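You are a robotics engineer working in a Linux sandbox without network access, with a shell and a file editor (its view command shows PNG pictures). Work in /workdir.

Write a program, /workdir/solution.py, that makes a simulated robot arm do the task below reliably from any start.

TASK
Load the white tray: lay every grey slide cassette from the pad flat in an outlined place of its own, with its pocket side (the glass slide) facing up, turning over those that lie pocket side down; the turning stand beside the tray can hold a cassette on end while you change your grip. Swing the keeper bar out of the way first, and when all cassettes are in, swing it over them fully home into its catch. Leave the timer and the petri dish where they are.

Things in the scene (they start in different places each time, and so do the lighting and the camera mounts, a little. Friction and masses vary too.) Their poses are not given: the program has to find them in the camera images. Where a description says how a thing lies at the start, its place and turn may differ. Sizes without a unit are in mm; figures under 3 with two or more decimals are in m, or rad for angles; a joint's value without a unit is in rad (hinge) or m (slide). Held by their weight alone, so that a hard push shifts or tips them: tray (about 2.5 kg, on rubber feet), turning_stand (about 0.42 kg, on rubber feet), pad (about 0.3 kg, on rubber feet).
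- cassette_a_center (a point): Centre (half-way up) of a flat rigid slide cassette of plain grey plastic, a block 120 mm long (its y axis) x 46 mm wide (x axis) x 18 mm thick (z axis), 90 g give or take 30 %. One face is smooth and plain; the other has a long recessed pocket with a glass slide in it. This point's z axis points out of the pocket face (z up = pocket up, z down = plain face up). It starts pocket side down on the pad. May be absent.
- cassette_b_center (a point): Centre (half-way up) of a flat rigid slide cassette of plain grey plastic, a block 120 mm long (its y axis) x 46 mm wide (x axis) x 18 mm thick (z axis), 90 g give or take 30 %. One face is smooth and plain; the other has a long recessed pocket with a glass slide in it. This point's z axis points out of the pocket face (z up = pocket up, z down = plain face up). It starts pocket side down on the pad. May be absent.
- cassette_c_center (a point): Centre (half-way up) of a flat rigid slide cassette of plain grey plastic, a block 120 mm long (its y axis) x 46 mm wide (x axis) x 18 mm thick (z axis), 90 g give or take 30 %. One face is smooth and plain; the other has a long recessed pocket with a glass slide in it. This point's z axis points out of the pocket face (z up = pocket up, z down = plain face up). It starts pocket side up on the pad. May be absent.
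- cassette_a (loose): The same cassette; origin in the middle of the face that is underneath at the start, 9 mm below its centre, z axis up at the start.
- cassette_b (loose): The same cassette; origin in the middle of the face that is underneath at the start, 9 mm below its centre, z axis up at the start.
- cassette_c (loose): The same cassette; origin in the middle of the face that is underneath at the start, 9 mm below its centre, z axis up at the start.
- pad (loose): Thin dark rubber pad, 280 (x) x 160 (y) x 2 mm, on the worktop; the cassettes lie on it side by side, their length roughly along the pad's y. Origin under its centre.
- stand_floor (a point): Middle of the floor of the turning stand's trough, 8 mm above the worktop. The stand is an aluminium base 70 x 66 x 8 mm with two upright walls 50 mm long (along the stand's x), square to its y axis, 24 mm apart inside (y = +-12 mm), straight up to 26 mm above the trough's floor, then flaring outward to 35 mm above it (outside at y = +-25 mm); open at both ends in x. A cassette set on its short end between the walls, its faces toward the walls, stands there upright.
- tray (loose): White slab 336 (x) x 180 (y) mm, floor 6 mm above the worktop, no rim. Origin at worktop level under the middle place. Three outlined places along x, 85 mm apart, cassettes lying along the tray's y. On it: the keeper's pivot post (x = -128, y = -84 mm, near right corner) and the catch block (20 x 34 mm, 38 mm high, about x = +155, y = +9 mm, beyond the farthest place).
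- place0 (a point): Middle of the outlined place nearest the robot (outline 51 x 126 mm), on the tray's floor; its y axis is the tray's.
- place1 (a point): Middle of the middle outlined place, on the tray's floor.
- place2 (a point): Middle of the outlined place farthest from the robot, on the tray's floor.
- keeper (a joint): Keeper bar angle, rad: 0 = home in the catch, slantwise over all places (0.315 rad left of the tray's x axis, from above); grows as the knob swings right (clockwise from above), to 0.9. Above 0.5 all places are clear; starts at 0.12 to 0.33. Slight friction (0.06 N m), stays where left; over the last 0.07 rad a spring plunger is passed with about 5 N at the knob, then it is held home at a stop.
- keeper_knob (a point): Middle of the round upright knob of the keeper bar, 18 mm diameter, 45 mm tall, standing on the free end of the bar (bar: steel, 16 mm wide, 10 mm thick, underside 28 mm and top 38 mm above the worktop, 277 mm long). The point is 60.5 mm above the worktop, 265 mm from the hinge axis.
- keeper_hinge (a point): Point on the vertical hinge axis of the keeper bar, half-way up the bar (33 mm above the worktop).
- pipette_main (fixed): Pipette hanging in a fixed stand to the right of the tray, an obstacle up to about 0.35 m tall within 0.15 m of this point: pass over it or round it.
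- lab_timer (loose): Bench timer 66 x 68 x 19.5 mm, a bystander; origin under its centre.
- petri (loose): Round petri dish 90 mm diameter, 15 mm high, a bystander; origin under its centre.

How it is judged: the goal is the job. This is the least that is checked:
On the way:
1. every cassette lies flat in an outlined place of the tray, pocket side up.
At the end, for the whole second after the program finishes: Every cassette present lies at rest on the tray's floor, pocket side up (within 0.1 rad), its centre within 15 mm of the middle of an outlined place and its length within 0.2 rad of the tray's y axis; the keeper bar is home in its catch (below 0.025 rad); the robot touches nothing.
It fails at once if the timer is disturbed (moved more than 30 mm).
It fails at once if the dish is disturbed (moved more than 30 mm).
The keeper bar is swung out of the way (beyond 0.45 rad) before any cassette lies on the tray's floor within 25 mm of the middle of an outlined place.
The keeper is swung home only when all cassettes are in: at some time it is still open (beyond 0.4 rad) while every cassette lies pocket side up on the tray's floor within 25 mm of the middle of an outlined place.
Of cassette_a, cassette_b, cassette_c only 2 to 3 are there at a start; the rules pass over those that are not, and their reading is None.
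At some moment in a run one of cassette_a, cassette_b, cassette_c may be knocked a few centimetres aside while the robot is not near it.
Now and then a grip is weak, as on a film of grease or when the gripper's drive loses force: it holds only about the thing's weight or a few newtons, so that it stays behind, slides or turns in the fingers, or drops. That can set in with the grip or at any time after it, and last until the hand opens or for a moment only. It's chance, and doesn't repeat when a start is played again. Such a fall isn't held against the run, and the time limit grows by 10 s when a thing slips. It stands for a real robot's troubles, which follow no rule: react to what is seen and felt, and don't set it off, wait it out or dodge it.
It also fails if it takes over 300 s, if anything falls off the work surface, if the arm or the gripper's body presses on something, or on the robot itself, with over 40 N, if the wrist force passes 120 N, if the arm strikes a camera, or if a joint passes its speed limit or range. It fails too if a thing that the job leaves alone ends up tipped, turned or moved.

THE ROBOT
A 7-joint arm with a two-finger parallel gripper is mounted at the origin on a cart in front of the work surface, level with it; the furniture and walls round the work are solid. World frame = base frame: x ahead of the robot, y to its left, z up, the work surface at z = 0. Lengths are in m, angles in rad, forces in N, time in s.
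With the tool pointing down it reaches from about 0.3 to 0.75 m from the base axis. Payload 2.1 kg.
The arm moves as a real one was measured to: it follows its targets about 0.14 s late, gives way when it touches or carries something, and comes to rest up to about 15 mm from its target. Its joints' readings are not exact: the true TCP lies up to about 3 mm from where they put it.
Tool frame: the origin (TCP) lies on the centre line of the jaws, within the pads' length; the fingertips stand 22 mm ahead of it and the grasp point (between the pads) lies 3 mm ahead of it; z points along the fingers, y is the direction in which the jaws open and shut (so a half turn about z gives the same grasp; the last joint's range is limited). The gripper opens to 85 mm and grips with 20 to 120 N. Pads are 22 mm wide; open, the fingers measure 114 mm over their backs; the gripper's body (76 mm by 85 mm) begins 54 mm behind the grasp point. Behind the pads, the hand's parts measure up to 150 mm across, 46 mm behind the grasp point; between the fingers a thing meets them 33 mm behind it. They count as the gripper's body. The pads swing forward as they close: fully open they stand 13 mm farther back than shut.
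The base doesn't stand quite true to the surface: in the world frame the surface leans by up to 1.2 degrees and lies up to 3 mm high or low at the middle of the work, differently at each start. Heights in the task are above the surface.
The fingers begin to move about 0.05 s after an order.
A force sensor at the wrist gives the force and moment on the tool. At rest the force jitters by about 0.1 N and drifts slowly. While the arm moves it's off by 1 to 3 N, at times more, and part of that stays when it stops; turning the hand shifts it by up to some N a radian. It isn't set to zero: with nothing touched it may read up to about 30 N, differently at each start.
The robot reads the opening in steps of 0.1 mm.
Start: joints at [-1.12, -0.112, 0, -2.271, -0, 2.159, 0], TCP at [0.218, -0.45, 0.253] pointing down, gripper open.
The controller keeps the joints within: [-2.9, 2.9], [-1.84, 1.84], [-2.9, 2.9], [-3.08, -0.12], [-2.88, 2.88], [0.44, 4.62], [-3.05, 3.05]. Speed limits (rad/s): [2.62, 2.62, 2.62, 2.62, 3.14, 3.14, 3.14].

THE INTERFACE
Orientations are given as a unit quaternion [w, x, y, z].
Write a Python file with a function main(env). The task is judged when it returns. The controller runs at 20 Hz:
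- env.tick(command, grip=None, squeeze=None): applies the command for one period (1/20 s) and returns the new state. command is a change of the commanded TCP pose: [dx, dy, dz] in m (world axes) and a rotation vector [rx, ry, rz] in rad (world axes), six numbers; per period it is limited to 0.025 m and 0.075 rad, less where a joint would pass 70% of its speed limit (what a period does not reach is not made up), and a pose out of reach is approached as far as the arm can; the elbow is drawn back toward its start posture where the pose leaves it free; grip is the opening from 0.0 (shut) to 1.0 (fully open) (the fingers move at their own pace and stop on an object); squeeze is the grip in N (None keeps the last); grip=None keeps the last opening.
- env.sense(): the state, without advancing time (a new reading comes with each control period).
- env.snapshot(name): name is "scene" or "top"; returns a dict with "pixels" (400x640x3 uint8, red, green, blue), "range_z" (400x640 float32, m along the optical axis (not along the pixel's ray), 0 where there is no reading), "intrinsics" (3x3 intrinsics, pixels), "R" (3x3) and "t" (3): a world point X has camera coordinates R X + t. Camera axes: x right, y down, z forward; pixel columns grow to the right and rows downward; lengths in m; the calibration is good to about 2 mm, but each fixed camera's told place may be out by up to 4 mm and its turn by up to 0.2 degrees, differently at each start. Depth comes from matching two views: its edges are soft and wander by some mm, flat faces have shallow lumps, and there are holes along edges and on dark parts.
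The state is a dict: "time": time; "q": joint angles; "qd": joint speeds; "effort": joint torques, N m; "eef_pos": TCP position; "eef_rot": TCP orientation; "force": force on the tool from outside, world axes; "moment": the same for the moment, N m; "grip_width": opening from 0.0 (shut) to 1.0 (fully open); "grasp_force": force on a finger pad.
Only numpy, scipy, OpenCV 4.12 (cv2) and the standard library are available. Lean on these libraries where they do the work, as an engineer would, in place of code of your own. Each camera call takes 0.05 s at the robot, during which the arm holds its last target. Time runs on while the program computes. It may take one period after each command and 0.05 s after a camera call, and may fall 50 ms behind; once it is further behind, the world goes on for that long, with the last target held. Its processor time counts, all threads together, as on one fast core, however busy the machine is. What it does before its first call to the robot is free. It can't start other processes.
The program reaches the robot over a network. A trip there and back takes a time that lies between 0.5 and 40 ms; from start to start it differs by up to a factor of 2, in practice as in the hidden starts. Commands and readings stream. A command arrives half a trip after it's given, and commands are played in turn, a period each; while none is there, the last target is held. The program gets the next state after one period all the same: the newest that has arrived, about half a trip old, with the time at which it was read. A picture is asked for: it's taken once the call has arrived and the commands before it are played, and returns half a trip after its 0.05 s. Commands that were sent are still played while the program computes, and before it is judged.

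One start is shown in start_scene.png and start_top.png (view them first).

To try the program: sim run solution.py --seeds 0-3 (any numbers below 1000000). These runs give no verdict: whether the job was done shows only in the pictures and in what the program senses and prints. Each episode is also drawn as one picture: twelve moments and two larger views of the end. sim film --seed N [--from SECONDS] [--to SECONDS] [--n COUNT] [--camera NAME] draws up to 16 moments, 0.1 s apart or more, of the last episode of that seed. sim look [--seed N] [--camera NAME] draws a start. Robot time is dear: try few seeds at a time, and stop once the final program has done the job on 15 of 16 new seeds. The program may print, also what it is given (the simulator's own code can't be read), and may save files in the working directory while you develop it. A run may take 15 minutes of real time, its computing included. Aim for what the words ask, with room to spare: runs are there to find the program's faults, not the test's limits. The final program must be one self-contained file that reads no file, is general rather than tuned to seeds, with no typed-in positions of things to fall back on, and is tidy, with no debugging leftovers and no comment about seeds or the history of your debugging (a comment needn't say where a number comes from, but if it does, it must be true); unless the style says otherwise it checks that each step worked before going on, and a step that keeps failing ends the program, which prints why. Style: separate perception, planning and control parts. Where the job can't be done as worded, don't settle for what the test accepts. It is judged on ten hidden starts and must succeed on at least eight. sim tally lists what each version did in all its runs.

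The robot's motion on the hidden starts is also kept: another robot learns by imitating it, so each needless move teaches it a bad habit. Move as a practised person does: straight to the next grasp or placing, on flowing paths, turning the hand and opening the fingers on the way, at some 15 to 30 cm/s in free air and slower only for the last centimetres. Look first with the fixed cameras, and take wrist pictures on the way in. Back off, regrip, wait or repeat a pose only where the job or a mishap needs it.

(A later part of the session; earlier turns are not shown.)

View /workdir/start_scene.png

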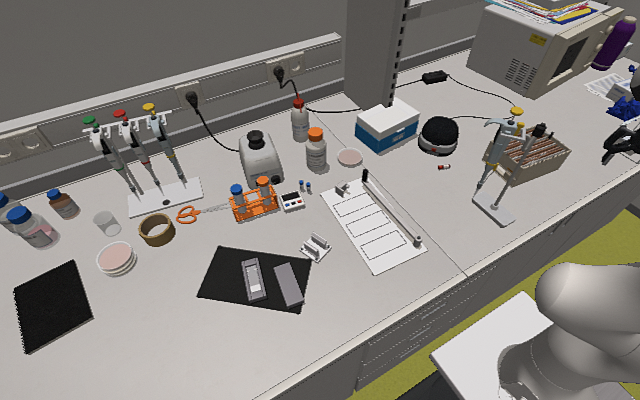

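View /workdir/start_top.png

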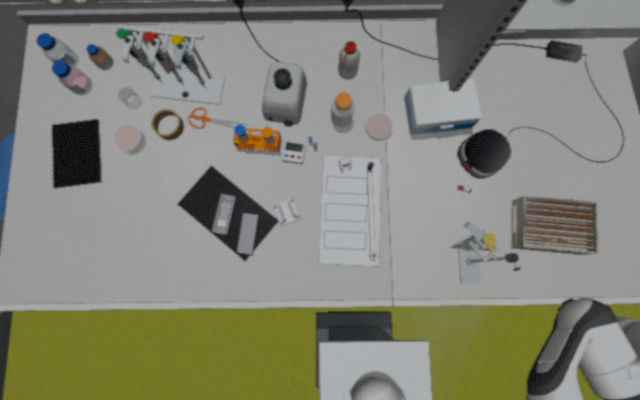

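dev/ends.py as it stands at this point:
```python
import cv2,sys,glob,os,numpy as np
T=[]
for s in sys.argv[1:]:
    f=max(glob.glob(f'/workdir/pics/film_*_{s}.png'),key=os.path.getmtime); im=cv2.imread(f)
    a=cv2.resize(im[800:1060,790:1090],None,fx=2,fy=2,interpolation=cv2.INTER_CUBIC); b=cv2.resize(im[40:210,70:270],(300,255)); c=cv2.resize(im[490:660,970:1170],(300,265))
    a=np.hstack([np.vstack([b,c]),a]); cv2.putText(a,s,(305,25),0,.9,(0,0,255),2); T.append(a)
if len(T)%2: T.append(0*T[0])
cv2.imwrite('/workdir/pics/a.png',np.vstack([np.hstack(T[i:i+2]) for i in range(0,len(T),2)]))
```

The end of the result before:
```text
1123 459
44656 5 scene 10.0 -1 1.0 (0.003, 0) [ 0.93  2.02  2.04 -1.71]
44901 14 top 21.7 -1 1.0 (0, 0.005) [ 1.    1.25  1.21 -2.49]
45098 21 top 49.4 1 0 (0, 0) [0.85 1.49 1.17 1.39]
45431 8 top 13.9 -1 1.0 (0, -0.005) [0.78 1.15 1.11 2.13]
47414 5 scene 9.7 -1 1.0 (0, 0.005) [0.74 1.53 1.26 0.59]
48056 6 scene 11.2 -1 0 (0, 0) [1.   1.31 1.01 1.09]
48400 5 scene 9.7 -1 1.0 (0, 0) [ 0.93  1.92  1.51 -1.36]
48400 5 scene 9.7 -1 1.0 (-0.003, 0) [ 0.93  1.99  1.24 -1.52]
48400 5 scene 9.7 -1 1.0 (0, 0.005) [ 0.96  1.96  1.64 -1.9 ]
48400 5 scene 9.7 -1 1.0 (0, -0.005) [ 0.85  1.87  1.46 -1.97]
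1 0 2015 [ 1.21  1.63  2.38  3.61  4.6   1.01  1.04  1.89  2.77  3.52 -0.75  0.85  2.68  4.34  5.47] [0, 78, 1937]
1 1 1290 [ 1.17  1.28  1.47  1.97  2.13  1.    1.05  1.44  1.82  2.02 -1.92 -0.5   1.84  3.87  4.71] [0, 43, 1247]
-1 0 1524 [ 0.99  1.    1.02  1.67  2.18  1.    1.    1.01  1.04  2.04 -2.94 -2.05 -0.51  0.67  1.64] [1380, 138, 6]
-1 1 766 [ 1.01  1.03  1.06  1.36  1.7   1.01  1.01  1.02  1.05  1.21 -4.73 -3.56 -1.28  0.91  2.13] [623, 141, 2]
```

```bash
cd /workdir && awk 'length>100{print FILENAME": "FNR": "$0}' solution.py; md5sum solution.py; sim run solution.py --seeds 400-403 | grep -v drawn && python3 dev/ends.py 400 401 402 403
```

View /workdir/pics/a.png

```text
fc86370fffa0f88d69fa55ac62d59643  solution.py
seed 400: ran (51.43 s, 0.68 s of it while the program computed)
  peaks (forces smoothed over 0.04 s; joint_speed as a share of its limit): {'wrist_N': 9.2, 'joint_speed': 0.56}
  printed:
    Done: every cassette is in the tray and the keeper is home.
seed 401: ran (55.74 s, 1.08 s of it while the program computed)
  peaks (forces smoothed over 0.04 s; joint_speed as a share of its limit): {'wrist_N': 11.95, 'joint_speed': 0.46}
  printed:
    20.3 s: the fingers lost their hold
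    26.8 s: a cassette lies awkwardly and has to be shifted first
    31.8 s: a cassette lies awkwardly and has to be shifted first
    Done: every cassette is in the tray and the keeper is home.
seed 402: ran (60.68 s, 0.88 s of it while the program computed)
  peaks (forces smoothed over 0.04 s; joint_speed as a share of its limit): {'wrist_N': 8.93, 'joint_speed': 0.58}
  printed:
    19.2 s: the fingers lost their hold
    Done: every cassette is in the tray and the keeper is home.
seed 403: ran (46.69 s, 0.7 s of it while the program computed)
  peaks (forces smoothed over 0.04 s; joint_speed as a share of its limit): {'wrist_N': 8.09, 'joint_speed': 0.56}
  printed:
    9.9 s: the cassette is not where it was
    Done: every cassette is in the tray and the keeper is home.
4 run
```

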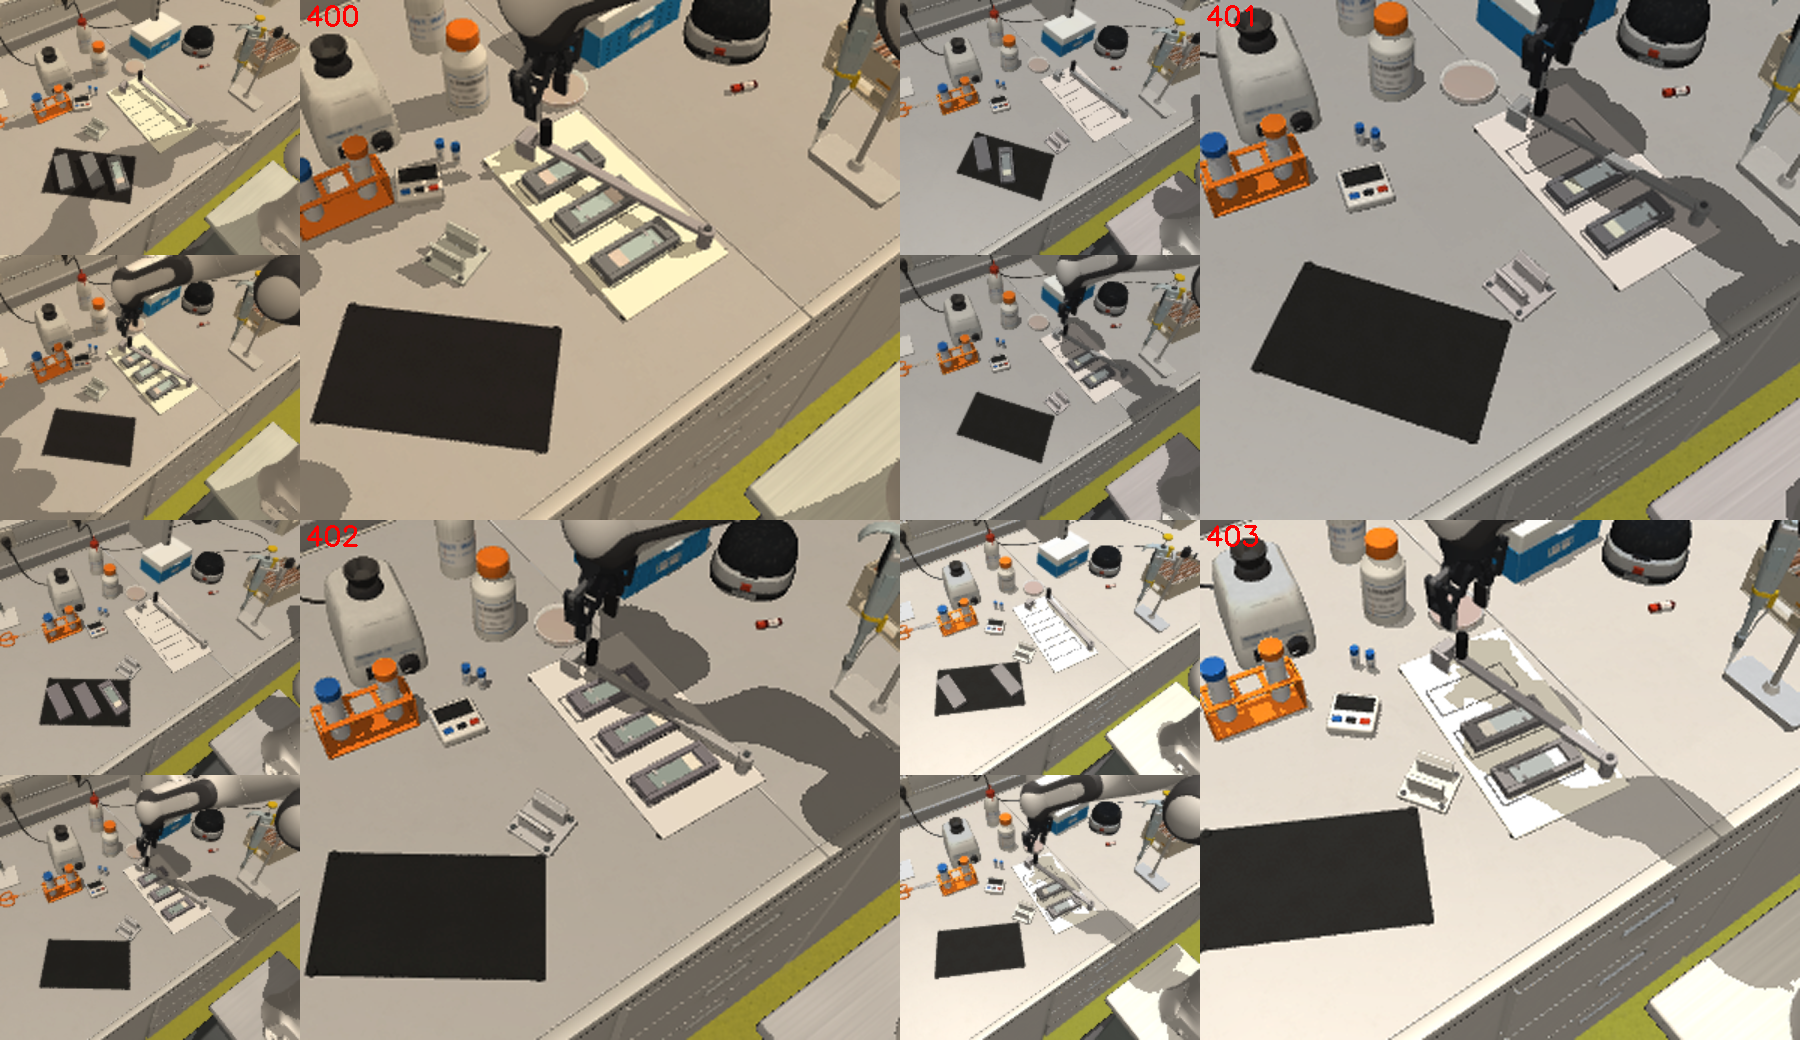

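```bash
cd /workdir && sim run solution.py --seeds 404-407 | grep -v drawn && python3 dev/ends.py 404 405 406 407
```

View /workdir/pics/a.png

```text
seed 404: ran (45.08 s, 0.47 s of it while the program computed)
  peaks (forces smoothed over 0.04 s; joint_speed as a share of its limit): {'wrist_N': 9.23, 'joint_speed': 0.57}
  printed:
    Done: every cassette is in the tray and the keeper is home.
seed 405: ran (51.72 s, 0.72 s of it while the program computed)
  peaks (forces smoothed over 0.04 s; joint_speed as a share of its limit): {'wrist_N': 10.21, 'joint_speed': 0.57}
  printed:
    11.9 s: a finger landed on something
    13.4 s: a finger landed on something
    Done: every cassette is in the tray and the keeper is home.
seed 406: ran (45.64 s, 0.77 s of it while the program computed)
  peaks (forces smoothed over 0.04 s; joint_speed as a share of its limit): {'wrist_N': 9.82, 'joint_speed': 0.55}
  printed:
    Done: every cassette is in the tray and the keeper is home.
seed 407: ran (47.07 s, 0.55 s of it while the program computed)
  peaks (forces smoothed over 0.04 s; joint_speed as a share of its limit): {'wrist_N': 10.82, 'joint_speed': 0.56}
  printed:
    Done: every cassette is in the tray and the keeper is home.
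4 run
```

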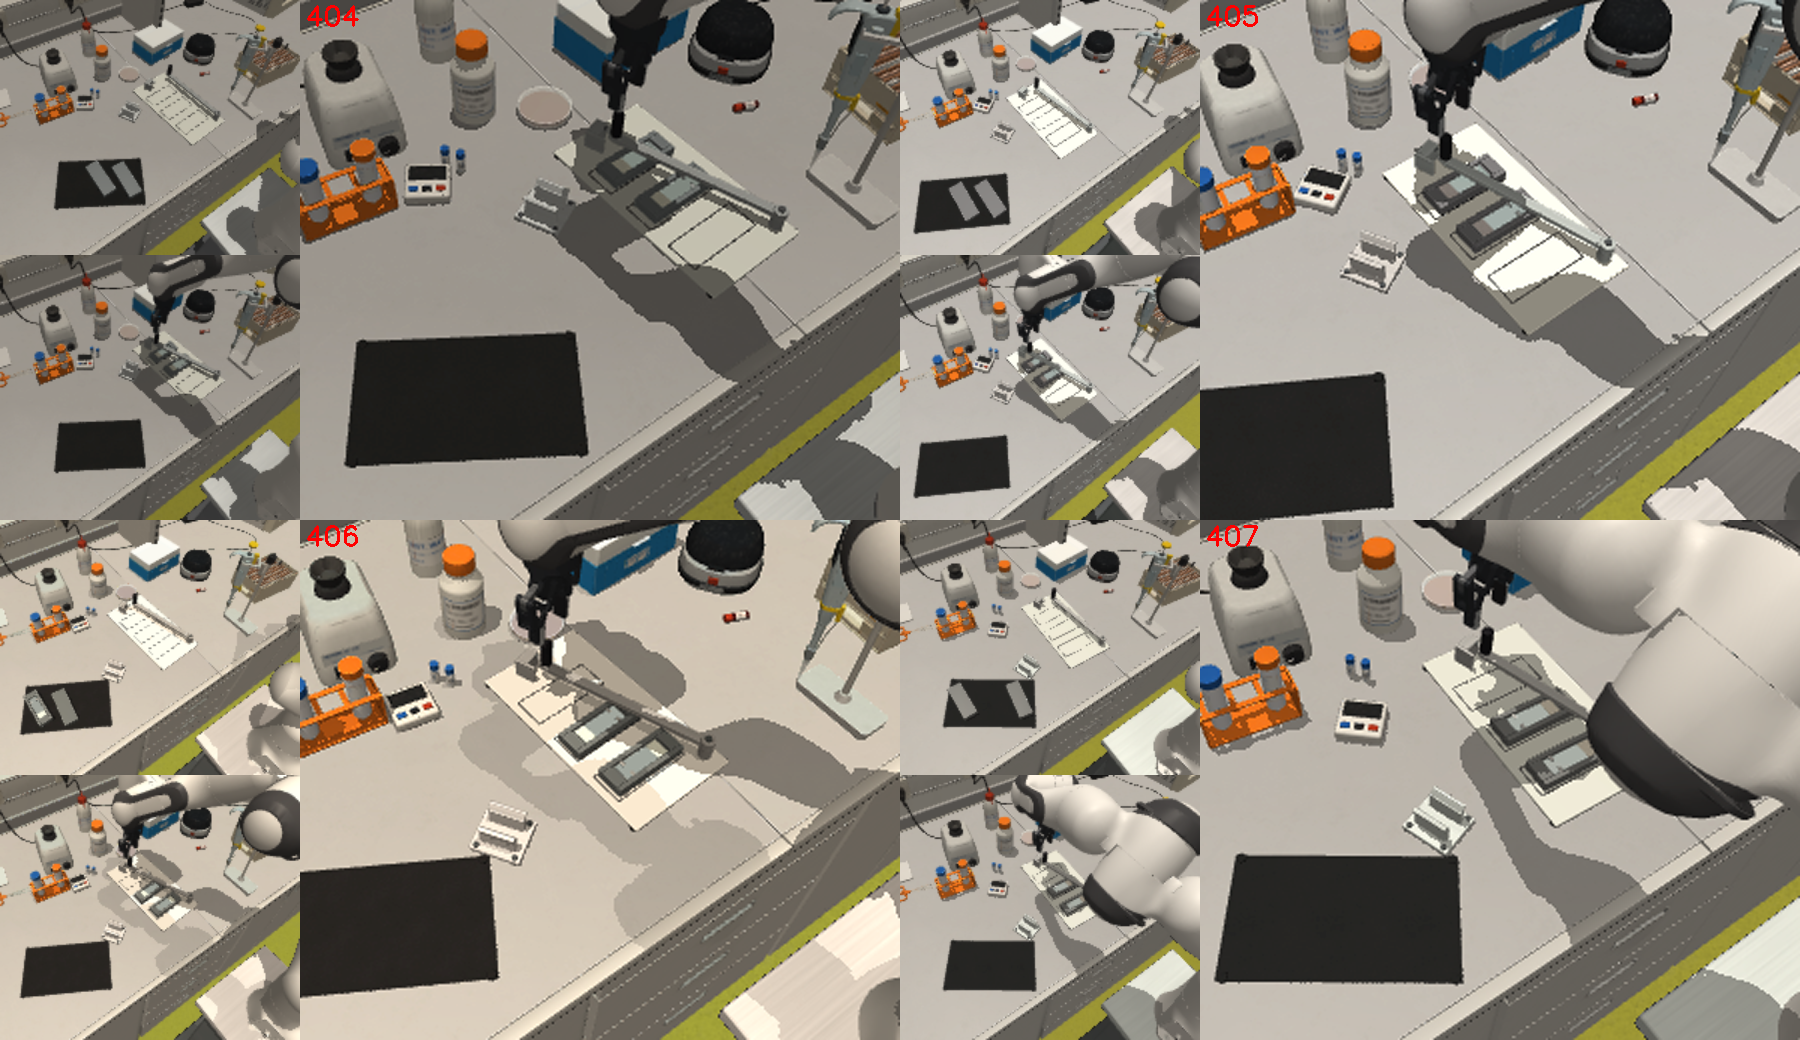

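```bash
cd /workdir && sim film --seed 405 --from 6 --to 18 --n 12; sim run solution.py --seeds 408-411 | grep -v drawn && python3 dev/ends.py 408 409 410 411; cp $(ls -t pics/part_*_405.png | head -1) pics/b.png
```

View /workdir/pics/b.png

View /workdir/pics/a.png

```text
picture: /workdir/pics/part_2_405.png
seed 408: ran (54.17 s, 0.67 s of it while the program computed)
  peaks (forces smoothed over 0.04 s; joint_speed as a share of its limit): {'wrist_N': 10.17, 'joint_speed': 0.56}
  printed:
    41.8 s: a cassette is out of its place
    41.9 s: a cassette lies awkwardly and has to be shifted first
    Done: every cassette is in the tray and the keeper is home.
seed 409: ran (46.94 s, 0.52 s of it while the program computed)
  peaks (forces smoothed over 0.04 s; joint_speed as a share of its limit): {'wrist_N': 8.28, 'joint_speed': 0.56}
  printed:
    Done: every cassette is in the tray and the keeper is home.
seed 410: ran (54.55 s, 0.82 s of it while the program computed)
  peaks (forces smoothed over 0.04 s; joint_speed as a share of its limit): {'wrist_N': 9.54, 'joint_speed': 0.55}
  printed:
    Done: every cassette is in the tray and the keeper is home.
seed 411: ran (53.13 s, 0.73 s of it while the program computed)
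  peaks (forces smoothed over 0.04 s; joint_speed as a share of its limit): {'wrist_N': 9.03, 'joint_speed': 0.56}
  printed:
    Done: every cassette is in the tray and the keeper is home.
4 run
```

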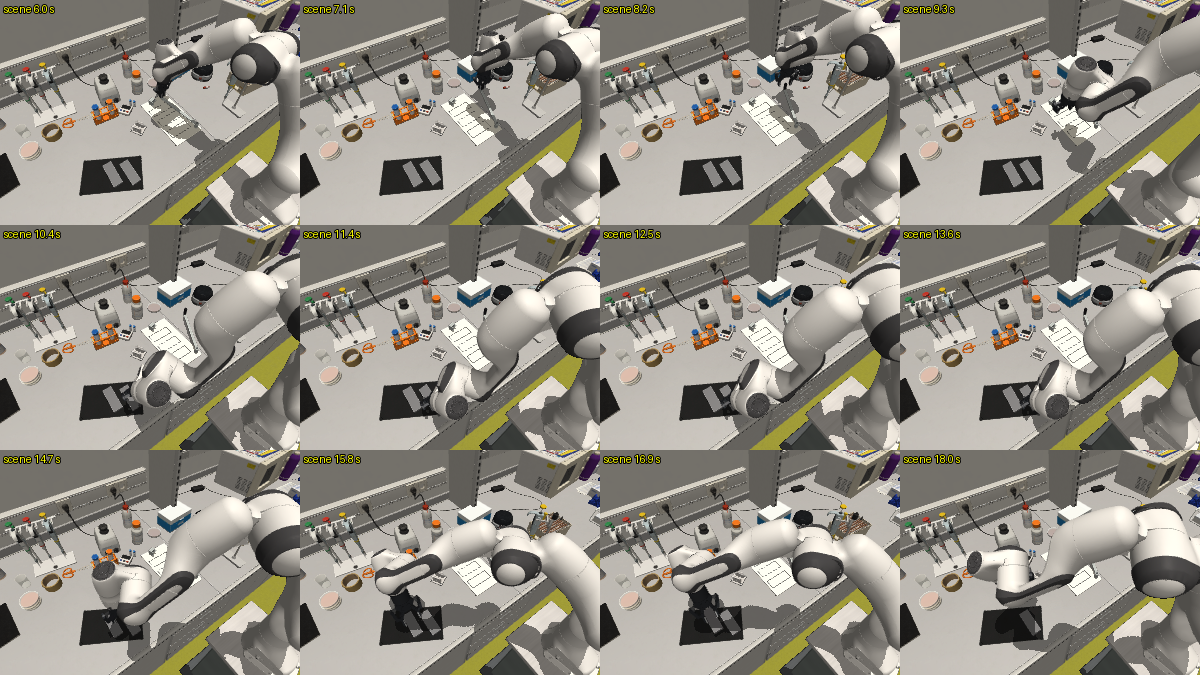

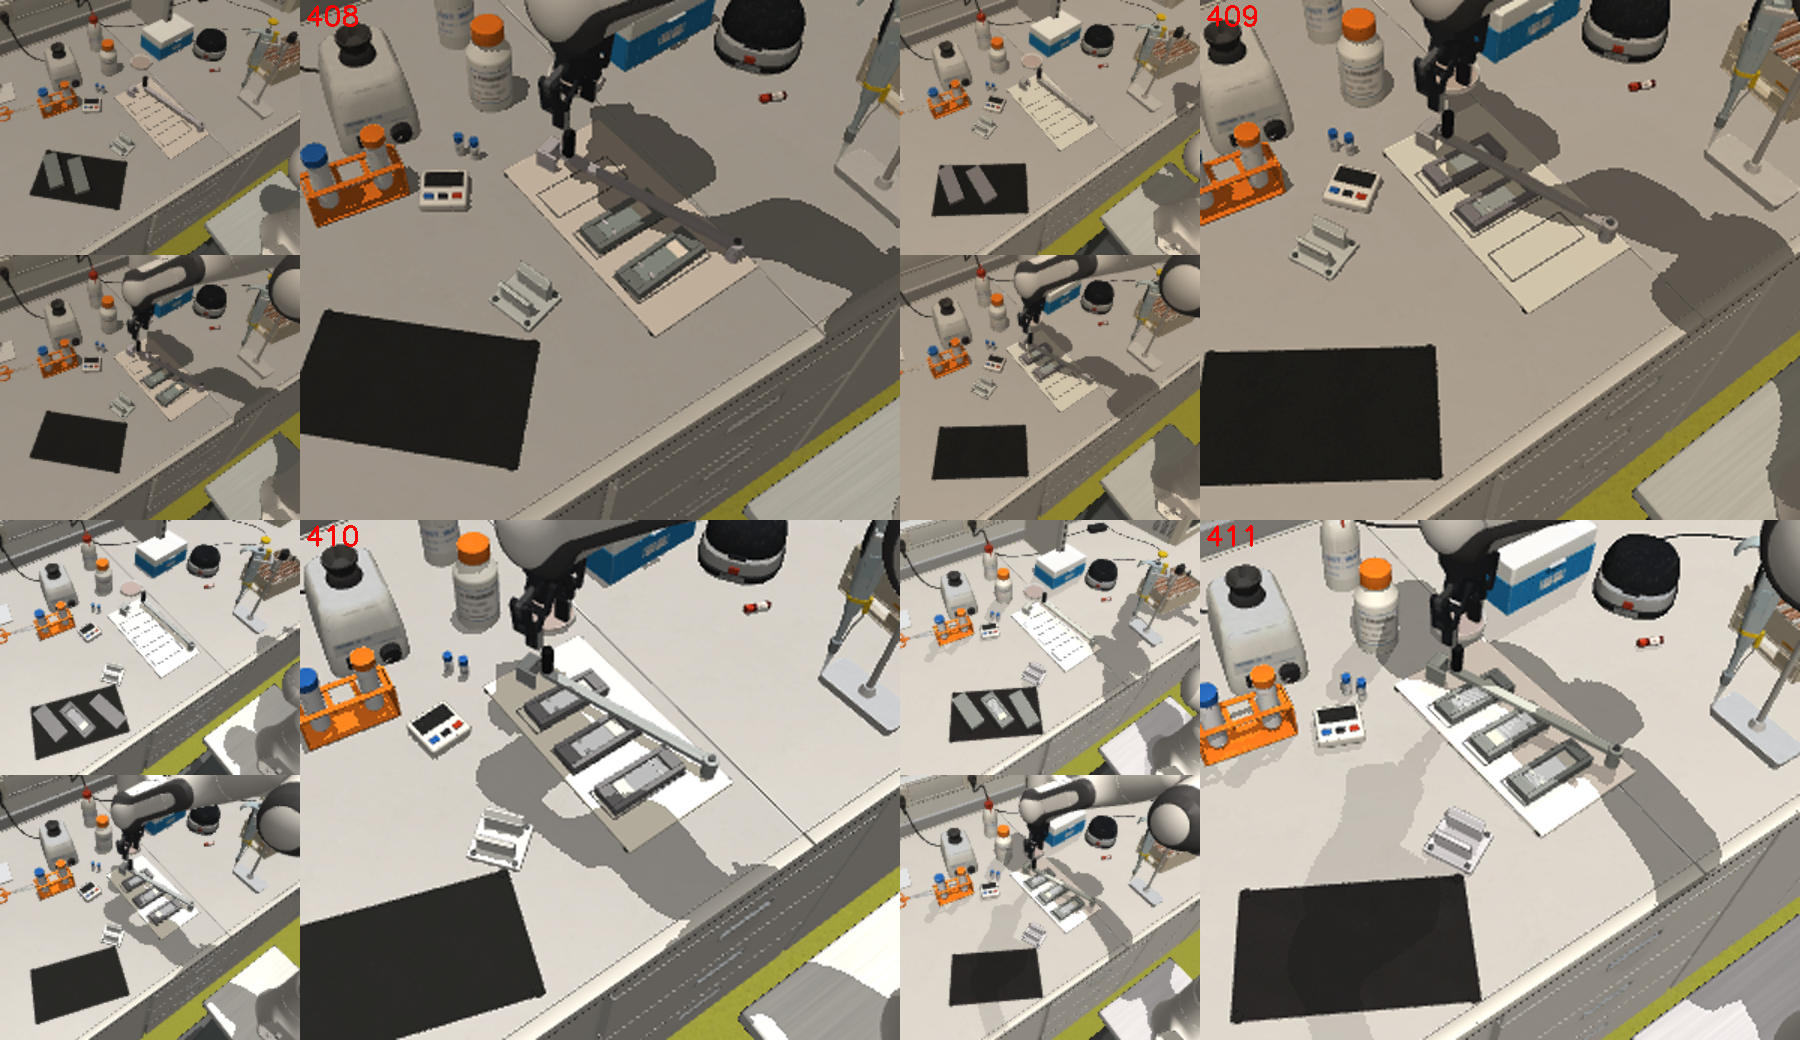

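```bash
cd /workdir && sim run solution.py --seeds 412-415 | grep -v drawn && python3 dev/ends.py 412 413 414 415; md5sum solution.py; sim tally | tail -32
```

View /workdir/pics/a.png

```text
seed 412: ran (54.2 s, 0.85 s of it while the program computed)
  peaks (forces smoothed over 0.04 s; joint_speed as a share of its limit): {'wrist_N': 8.24, 'joint_speed': 0.56}
  printed:
    Done: every cassette is in the tray and the keeper is home.
seed 413: ran (60.37 s, 1.23 s of it while the program computed)
  peaks (forces smoothed over 0.04 s; joint_speed as a share of its limit): {'wrist_N': 12.33, 'joint_speed': 0.56}
  printed:
    24.5 s: a cassette lies awkwardly and has to be shifted first
    Done: every cassette is in the tray and the keeper is home.
seed 414: ran (64.29 s, 0.83 s of it while the program computed)
  peaks (forces smoothed over 0.04 s; joint_speed as a share of its limit): {'wrist_N': 11.43, 'joint_speed': 0.56}
  printed:
    47.7 s: a cassette is out of its place
    Done: every cassette is in the tray and the keeper is home.
seed 415: ran (56.8 s, 1.29 s of it while the program computed)
  peaks (forces smoothed over 0.04 s; joint_speed as a share of its limit): {'wrist_N': 10.84, 'joint_speed': 0.56}
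  printed:
    43.7 s: a cassette lies awkwardly and has to be shifted first
    Done: every cassette is in the tray and the keeper is home.
4 run
fc86370fffa0f88d69fa55ac62d59643  solution.py
versions 1-11: 35 runs
version 12, solution.py: 4 runs, on seeds 100-103; peak wrist force 17 N, highest fall 3 mm, largest shift of a thing to be left alone 2 mm
version 13, dev/traced.py: 2 runs, on seeds 100-101; peak wrist force 12 N, highest fall 0 mm, largest shift of a thing to be left alone 1 mm
version 14, dev/traced.py: 2 runs, on seeds 101-102; peak wrist force 12 N, highest fall 0 mm, largest shift of a thing to be left alone 1 mm
version 15, dev/traced.py: 3 runs, on seeds 100-102; peak wrist force 9 N, highest fall 0 mm, largest shift of a thing to be left alone 1 mm
version 16, solution.py: 4 runs, on seeds 200-203; peak wrist force 12 N, highest fall 4 mm, largest shift of a thing to be left alone 16 mm
version 17, dev/traced.py: 2 runs, on seeds 200,203; peak wrist force 12 N, highest fall 14 mm, largest shift of a thing to be left alone 36 mm
version 18, dev/traced.py: 1 runs, on seeds 200; peak wrist force 10 N, highest fall 0 mm, largest shift of a thing to be left alone 0 mm
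version 19, dev/traced.py: 1 runs, on seeds 203; peak wrist force 10 N, highest fall 0 mm, largest shift of a thing to be left alone 1 mm
version 20, dev/traced.py: 4 runs, on seeds 16-19; peak wrist force 12 N, highest fall 61 mm, largest shift of a thing to be left alone 3 mm
version 21, solution.py: 8 runs, on seeds 300-307; peak wrist force 12 N, highest fall 0 mm, largest shift of a thing to be left alone 1 mm
version 22, dev/traced.py: 2 runs, on seeds 302,307; peak wrist force 12 N, highest fall 1 mm, largest shift of a thing to be left alone 1 mm
version 23, solution.py as it stands: 16 runs, on seeds 400-415; peak wrist force 12 N, highest fall 13 mm, largest shift of a thing to be left alone 3 mm
```

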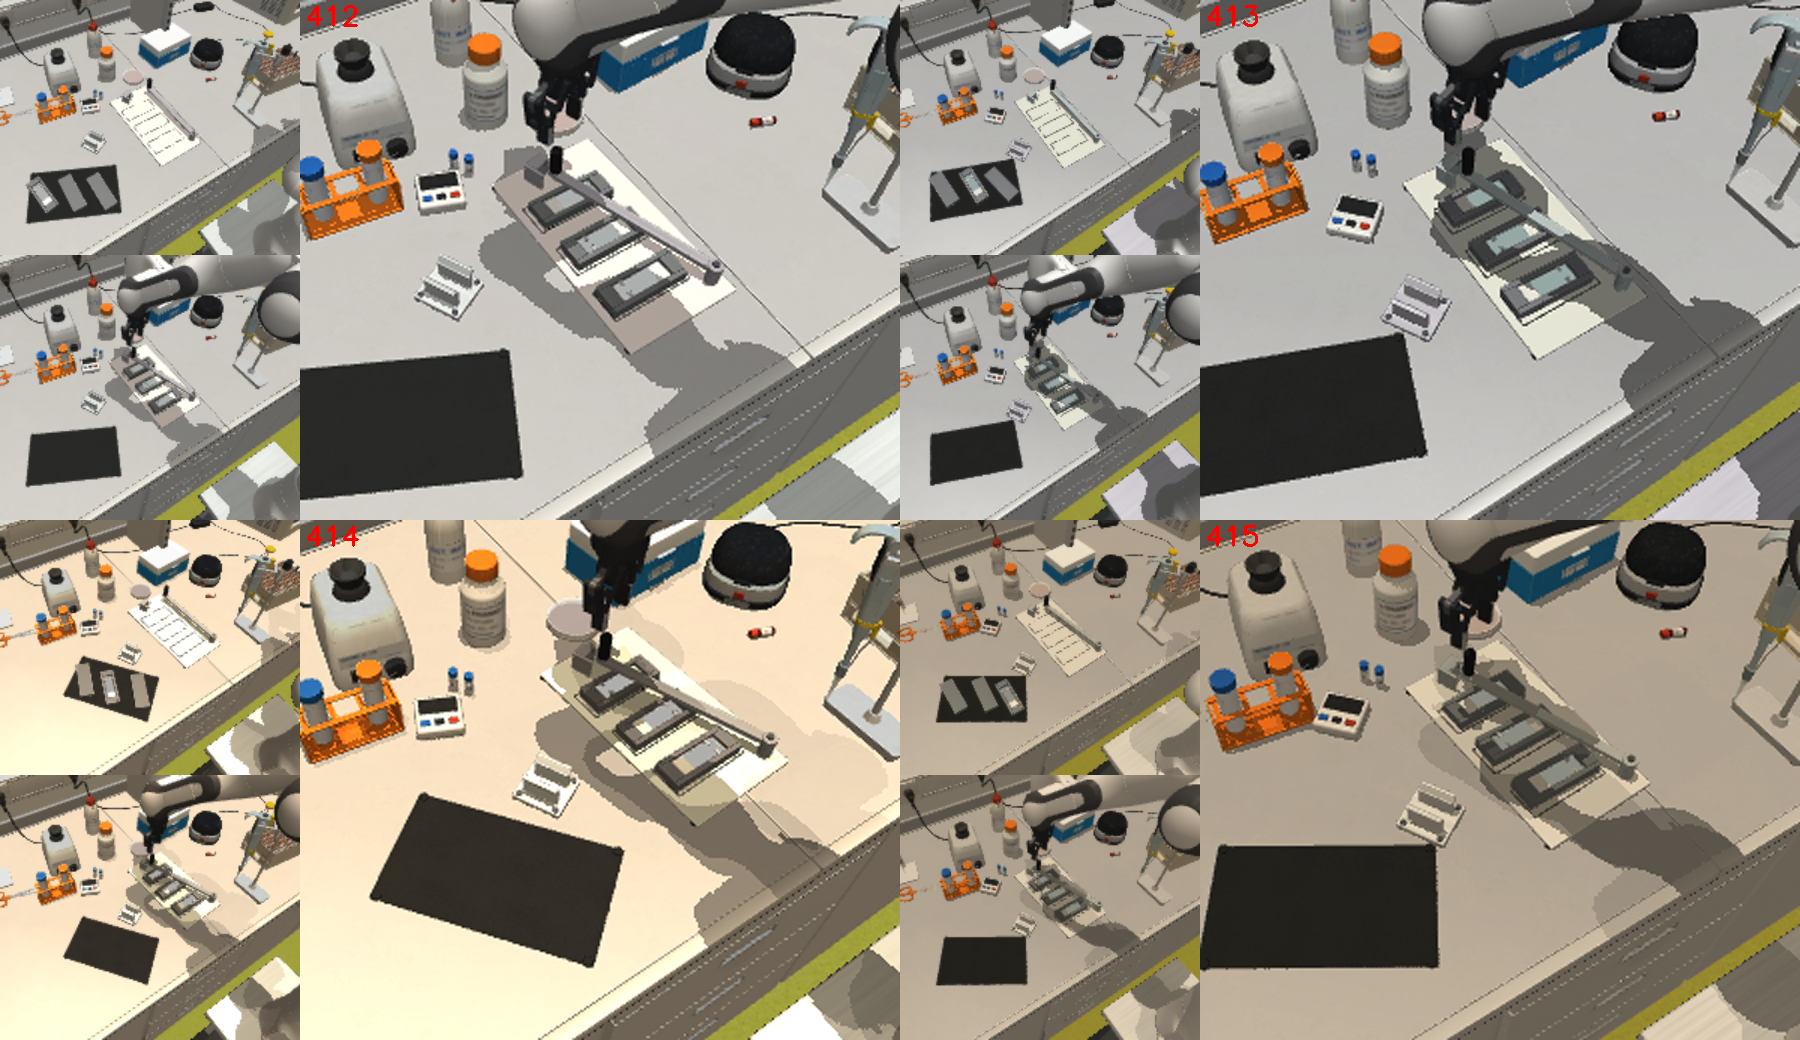

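```bash
cd /workdir && python3 - <<'E'
import cv2,numpy as np
T=[]
for f in ('50_200','52_200','50_203','51_203'):
    im=cv2.imread(f'pics/film_{f}.png'); a=im[0:225,0:300]; b=im[450:675,900:1200]
    d=np.dstack([cv2.cvtColor(a,6),cv2.cvtColor(b,6),cv2.cvtColor(b,6)])[60:215,40:240]; d=cv2.resize(d,None,fx=3,fy=3,interpolation=2); cv2.putText(d,f,(5,25),0,.9,(0,0,255),2); T.append(d)
cv2.imwrite('pics/a.png',np.vstack([np.hstack(T[:2]),np.hstack(T[2:])]))
E
```

View /workdir/pics/a.png

View /workdir/pics/film_52_200.png

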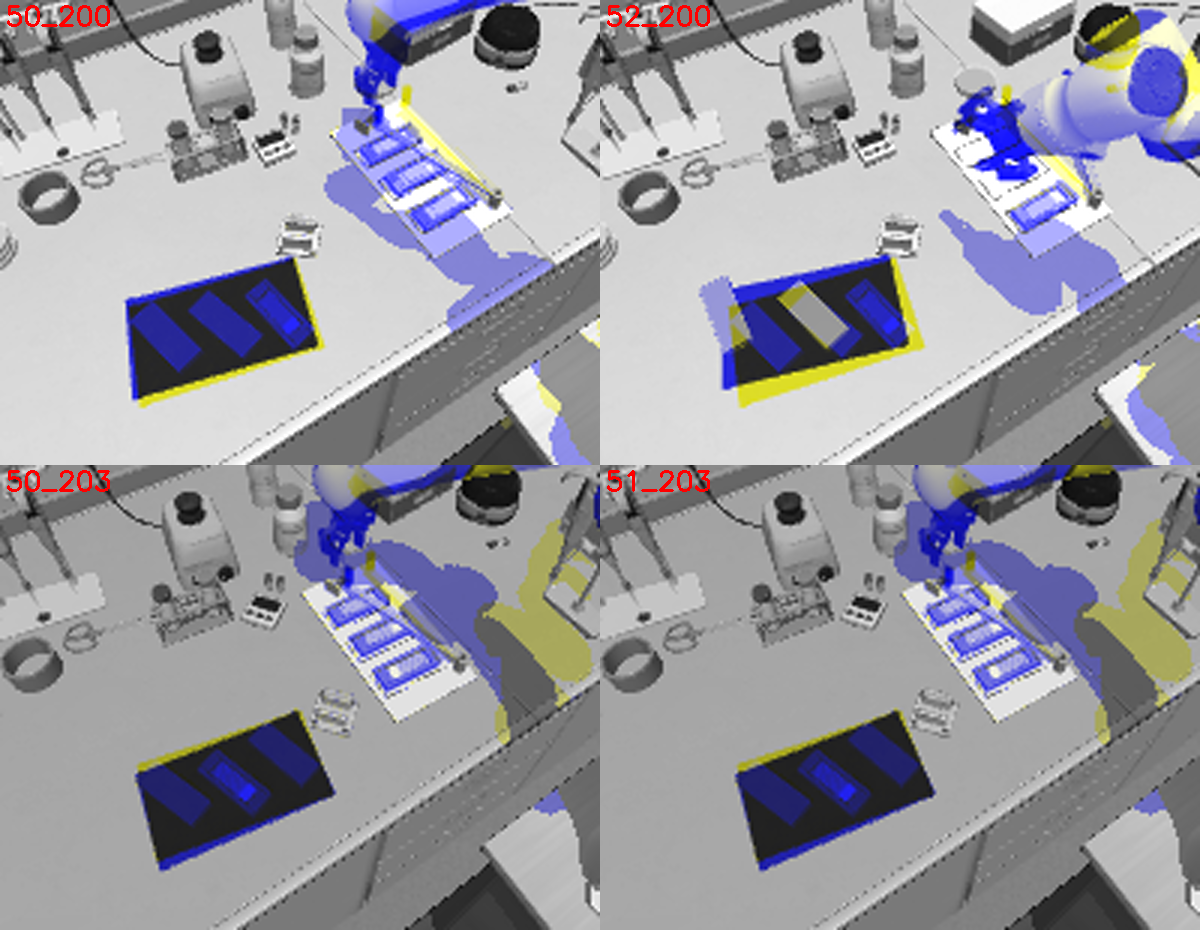

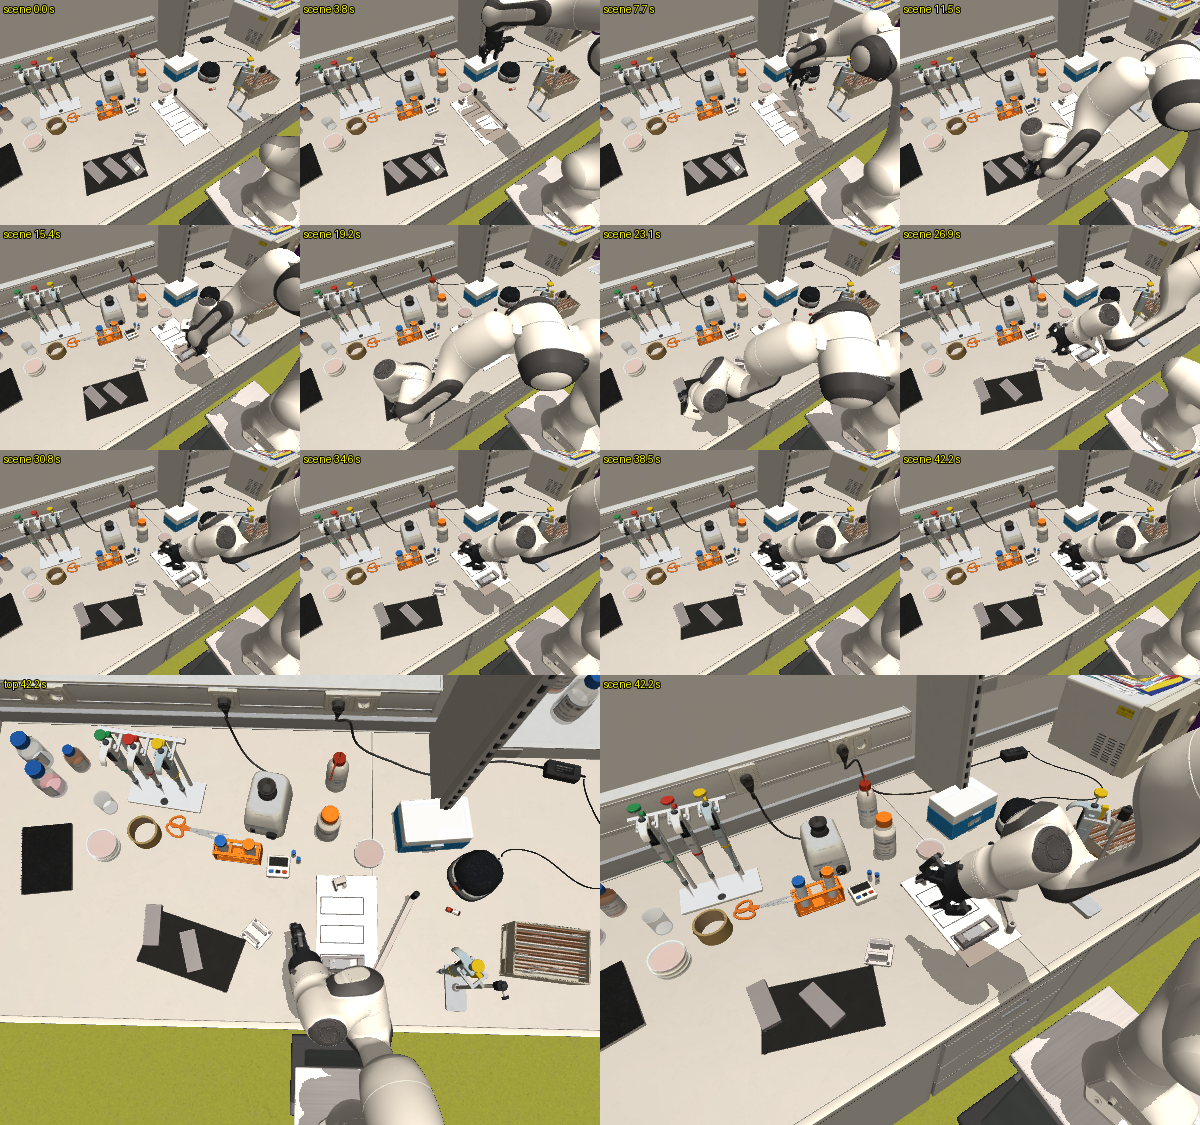

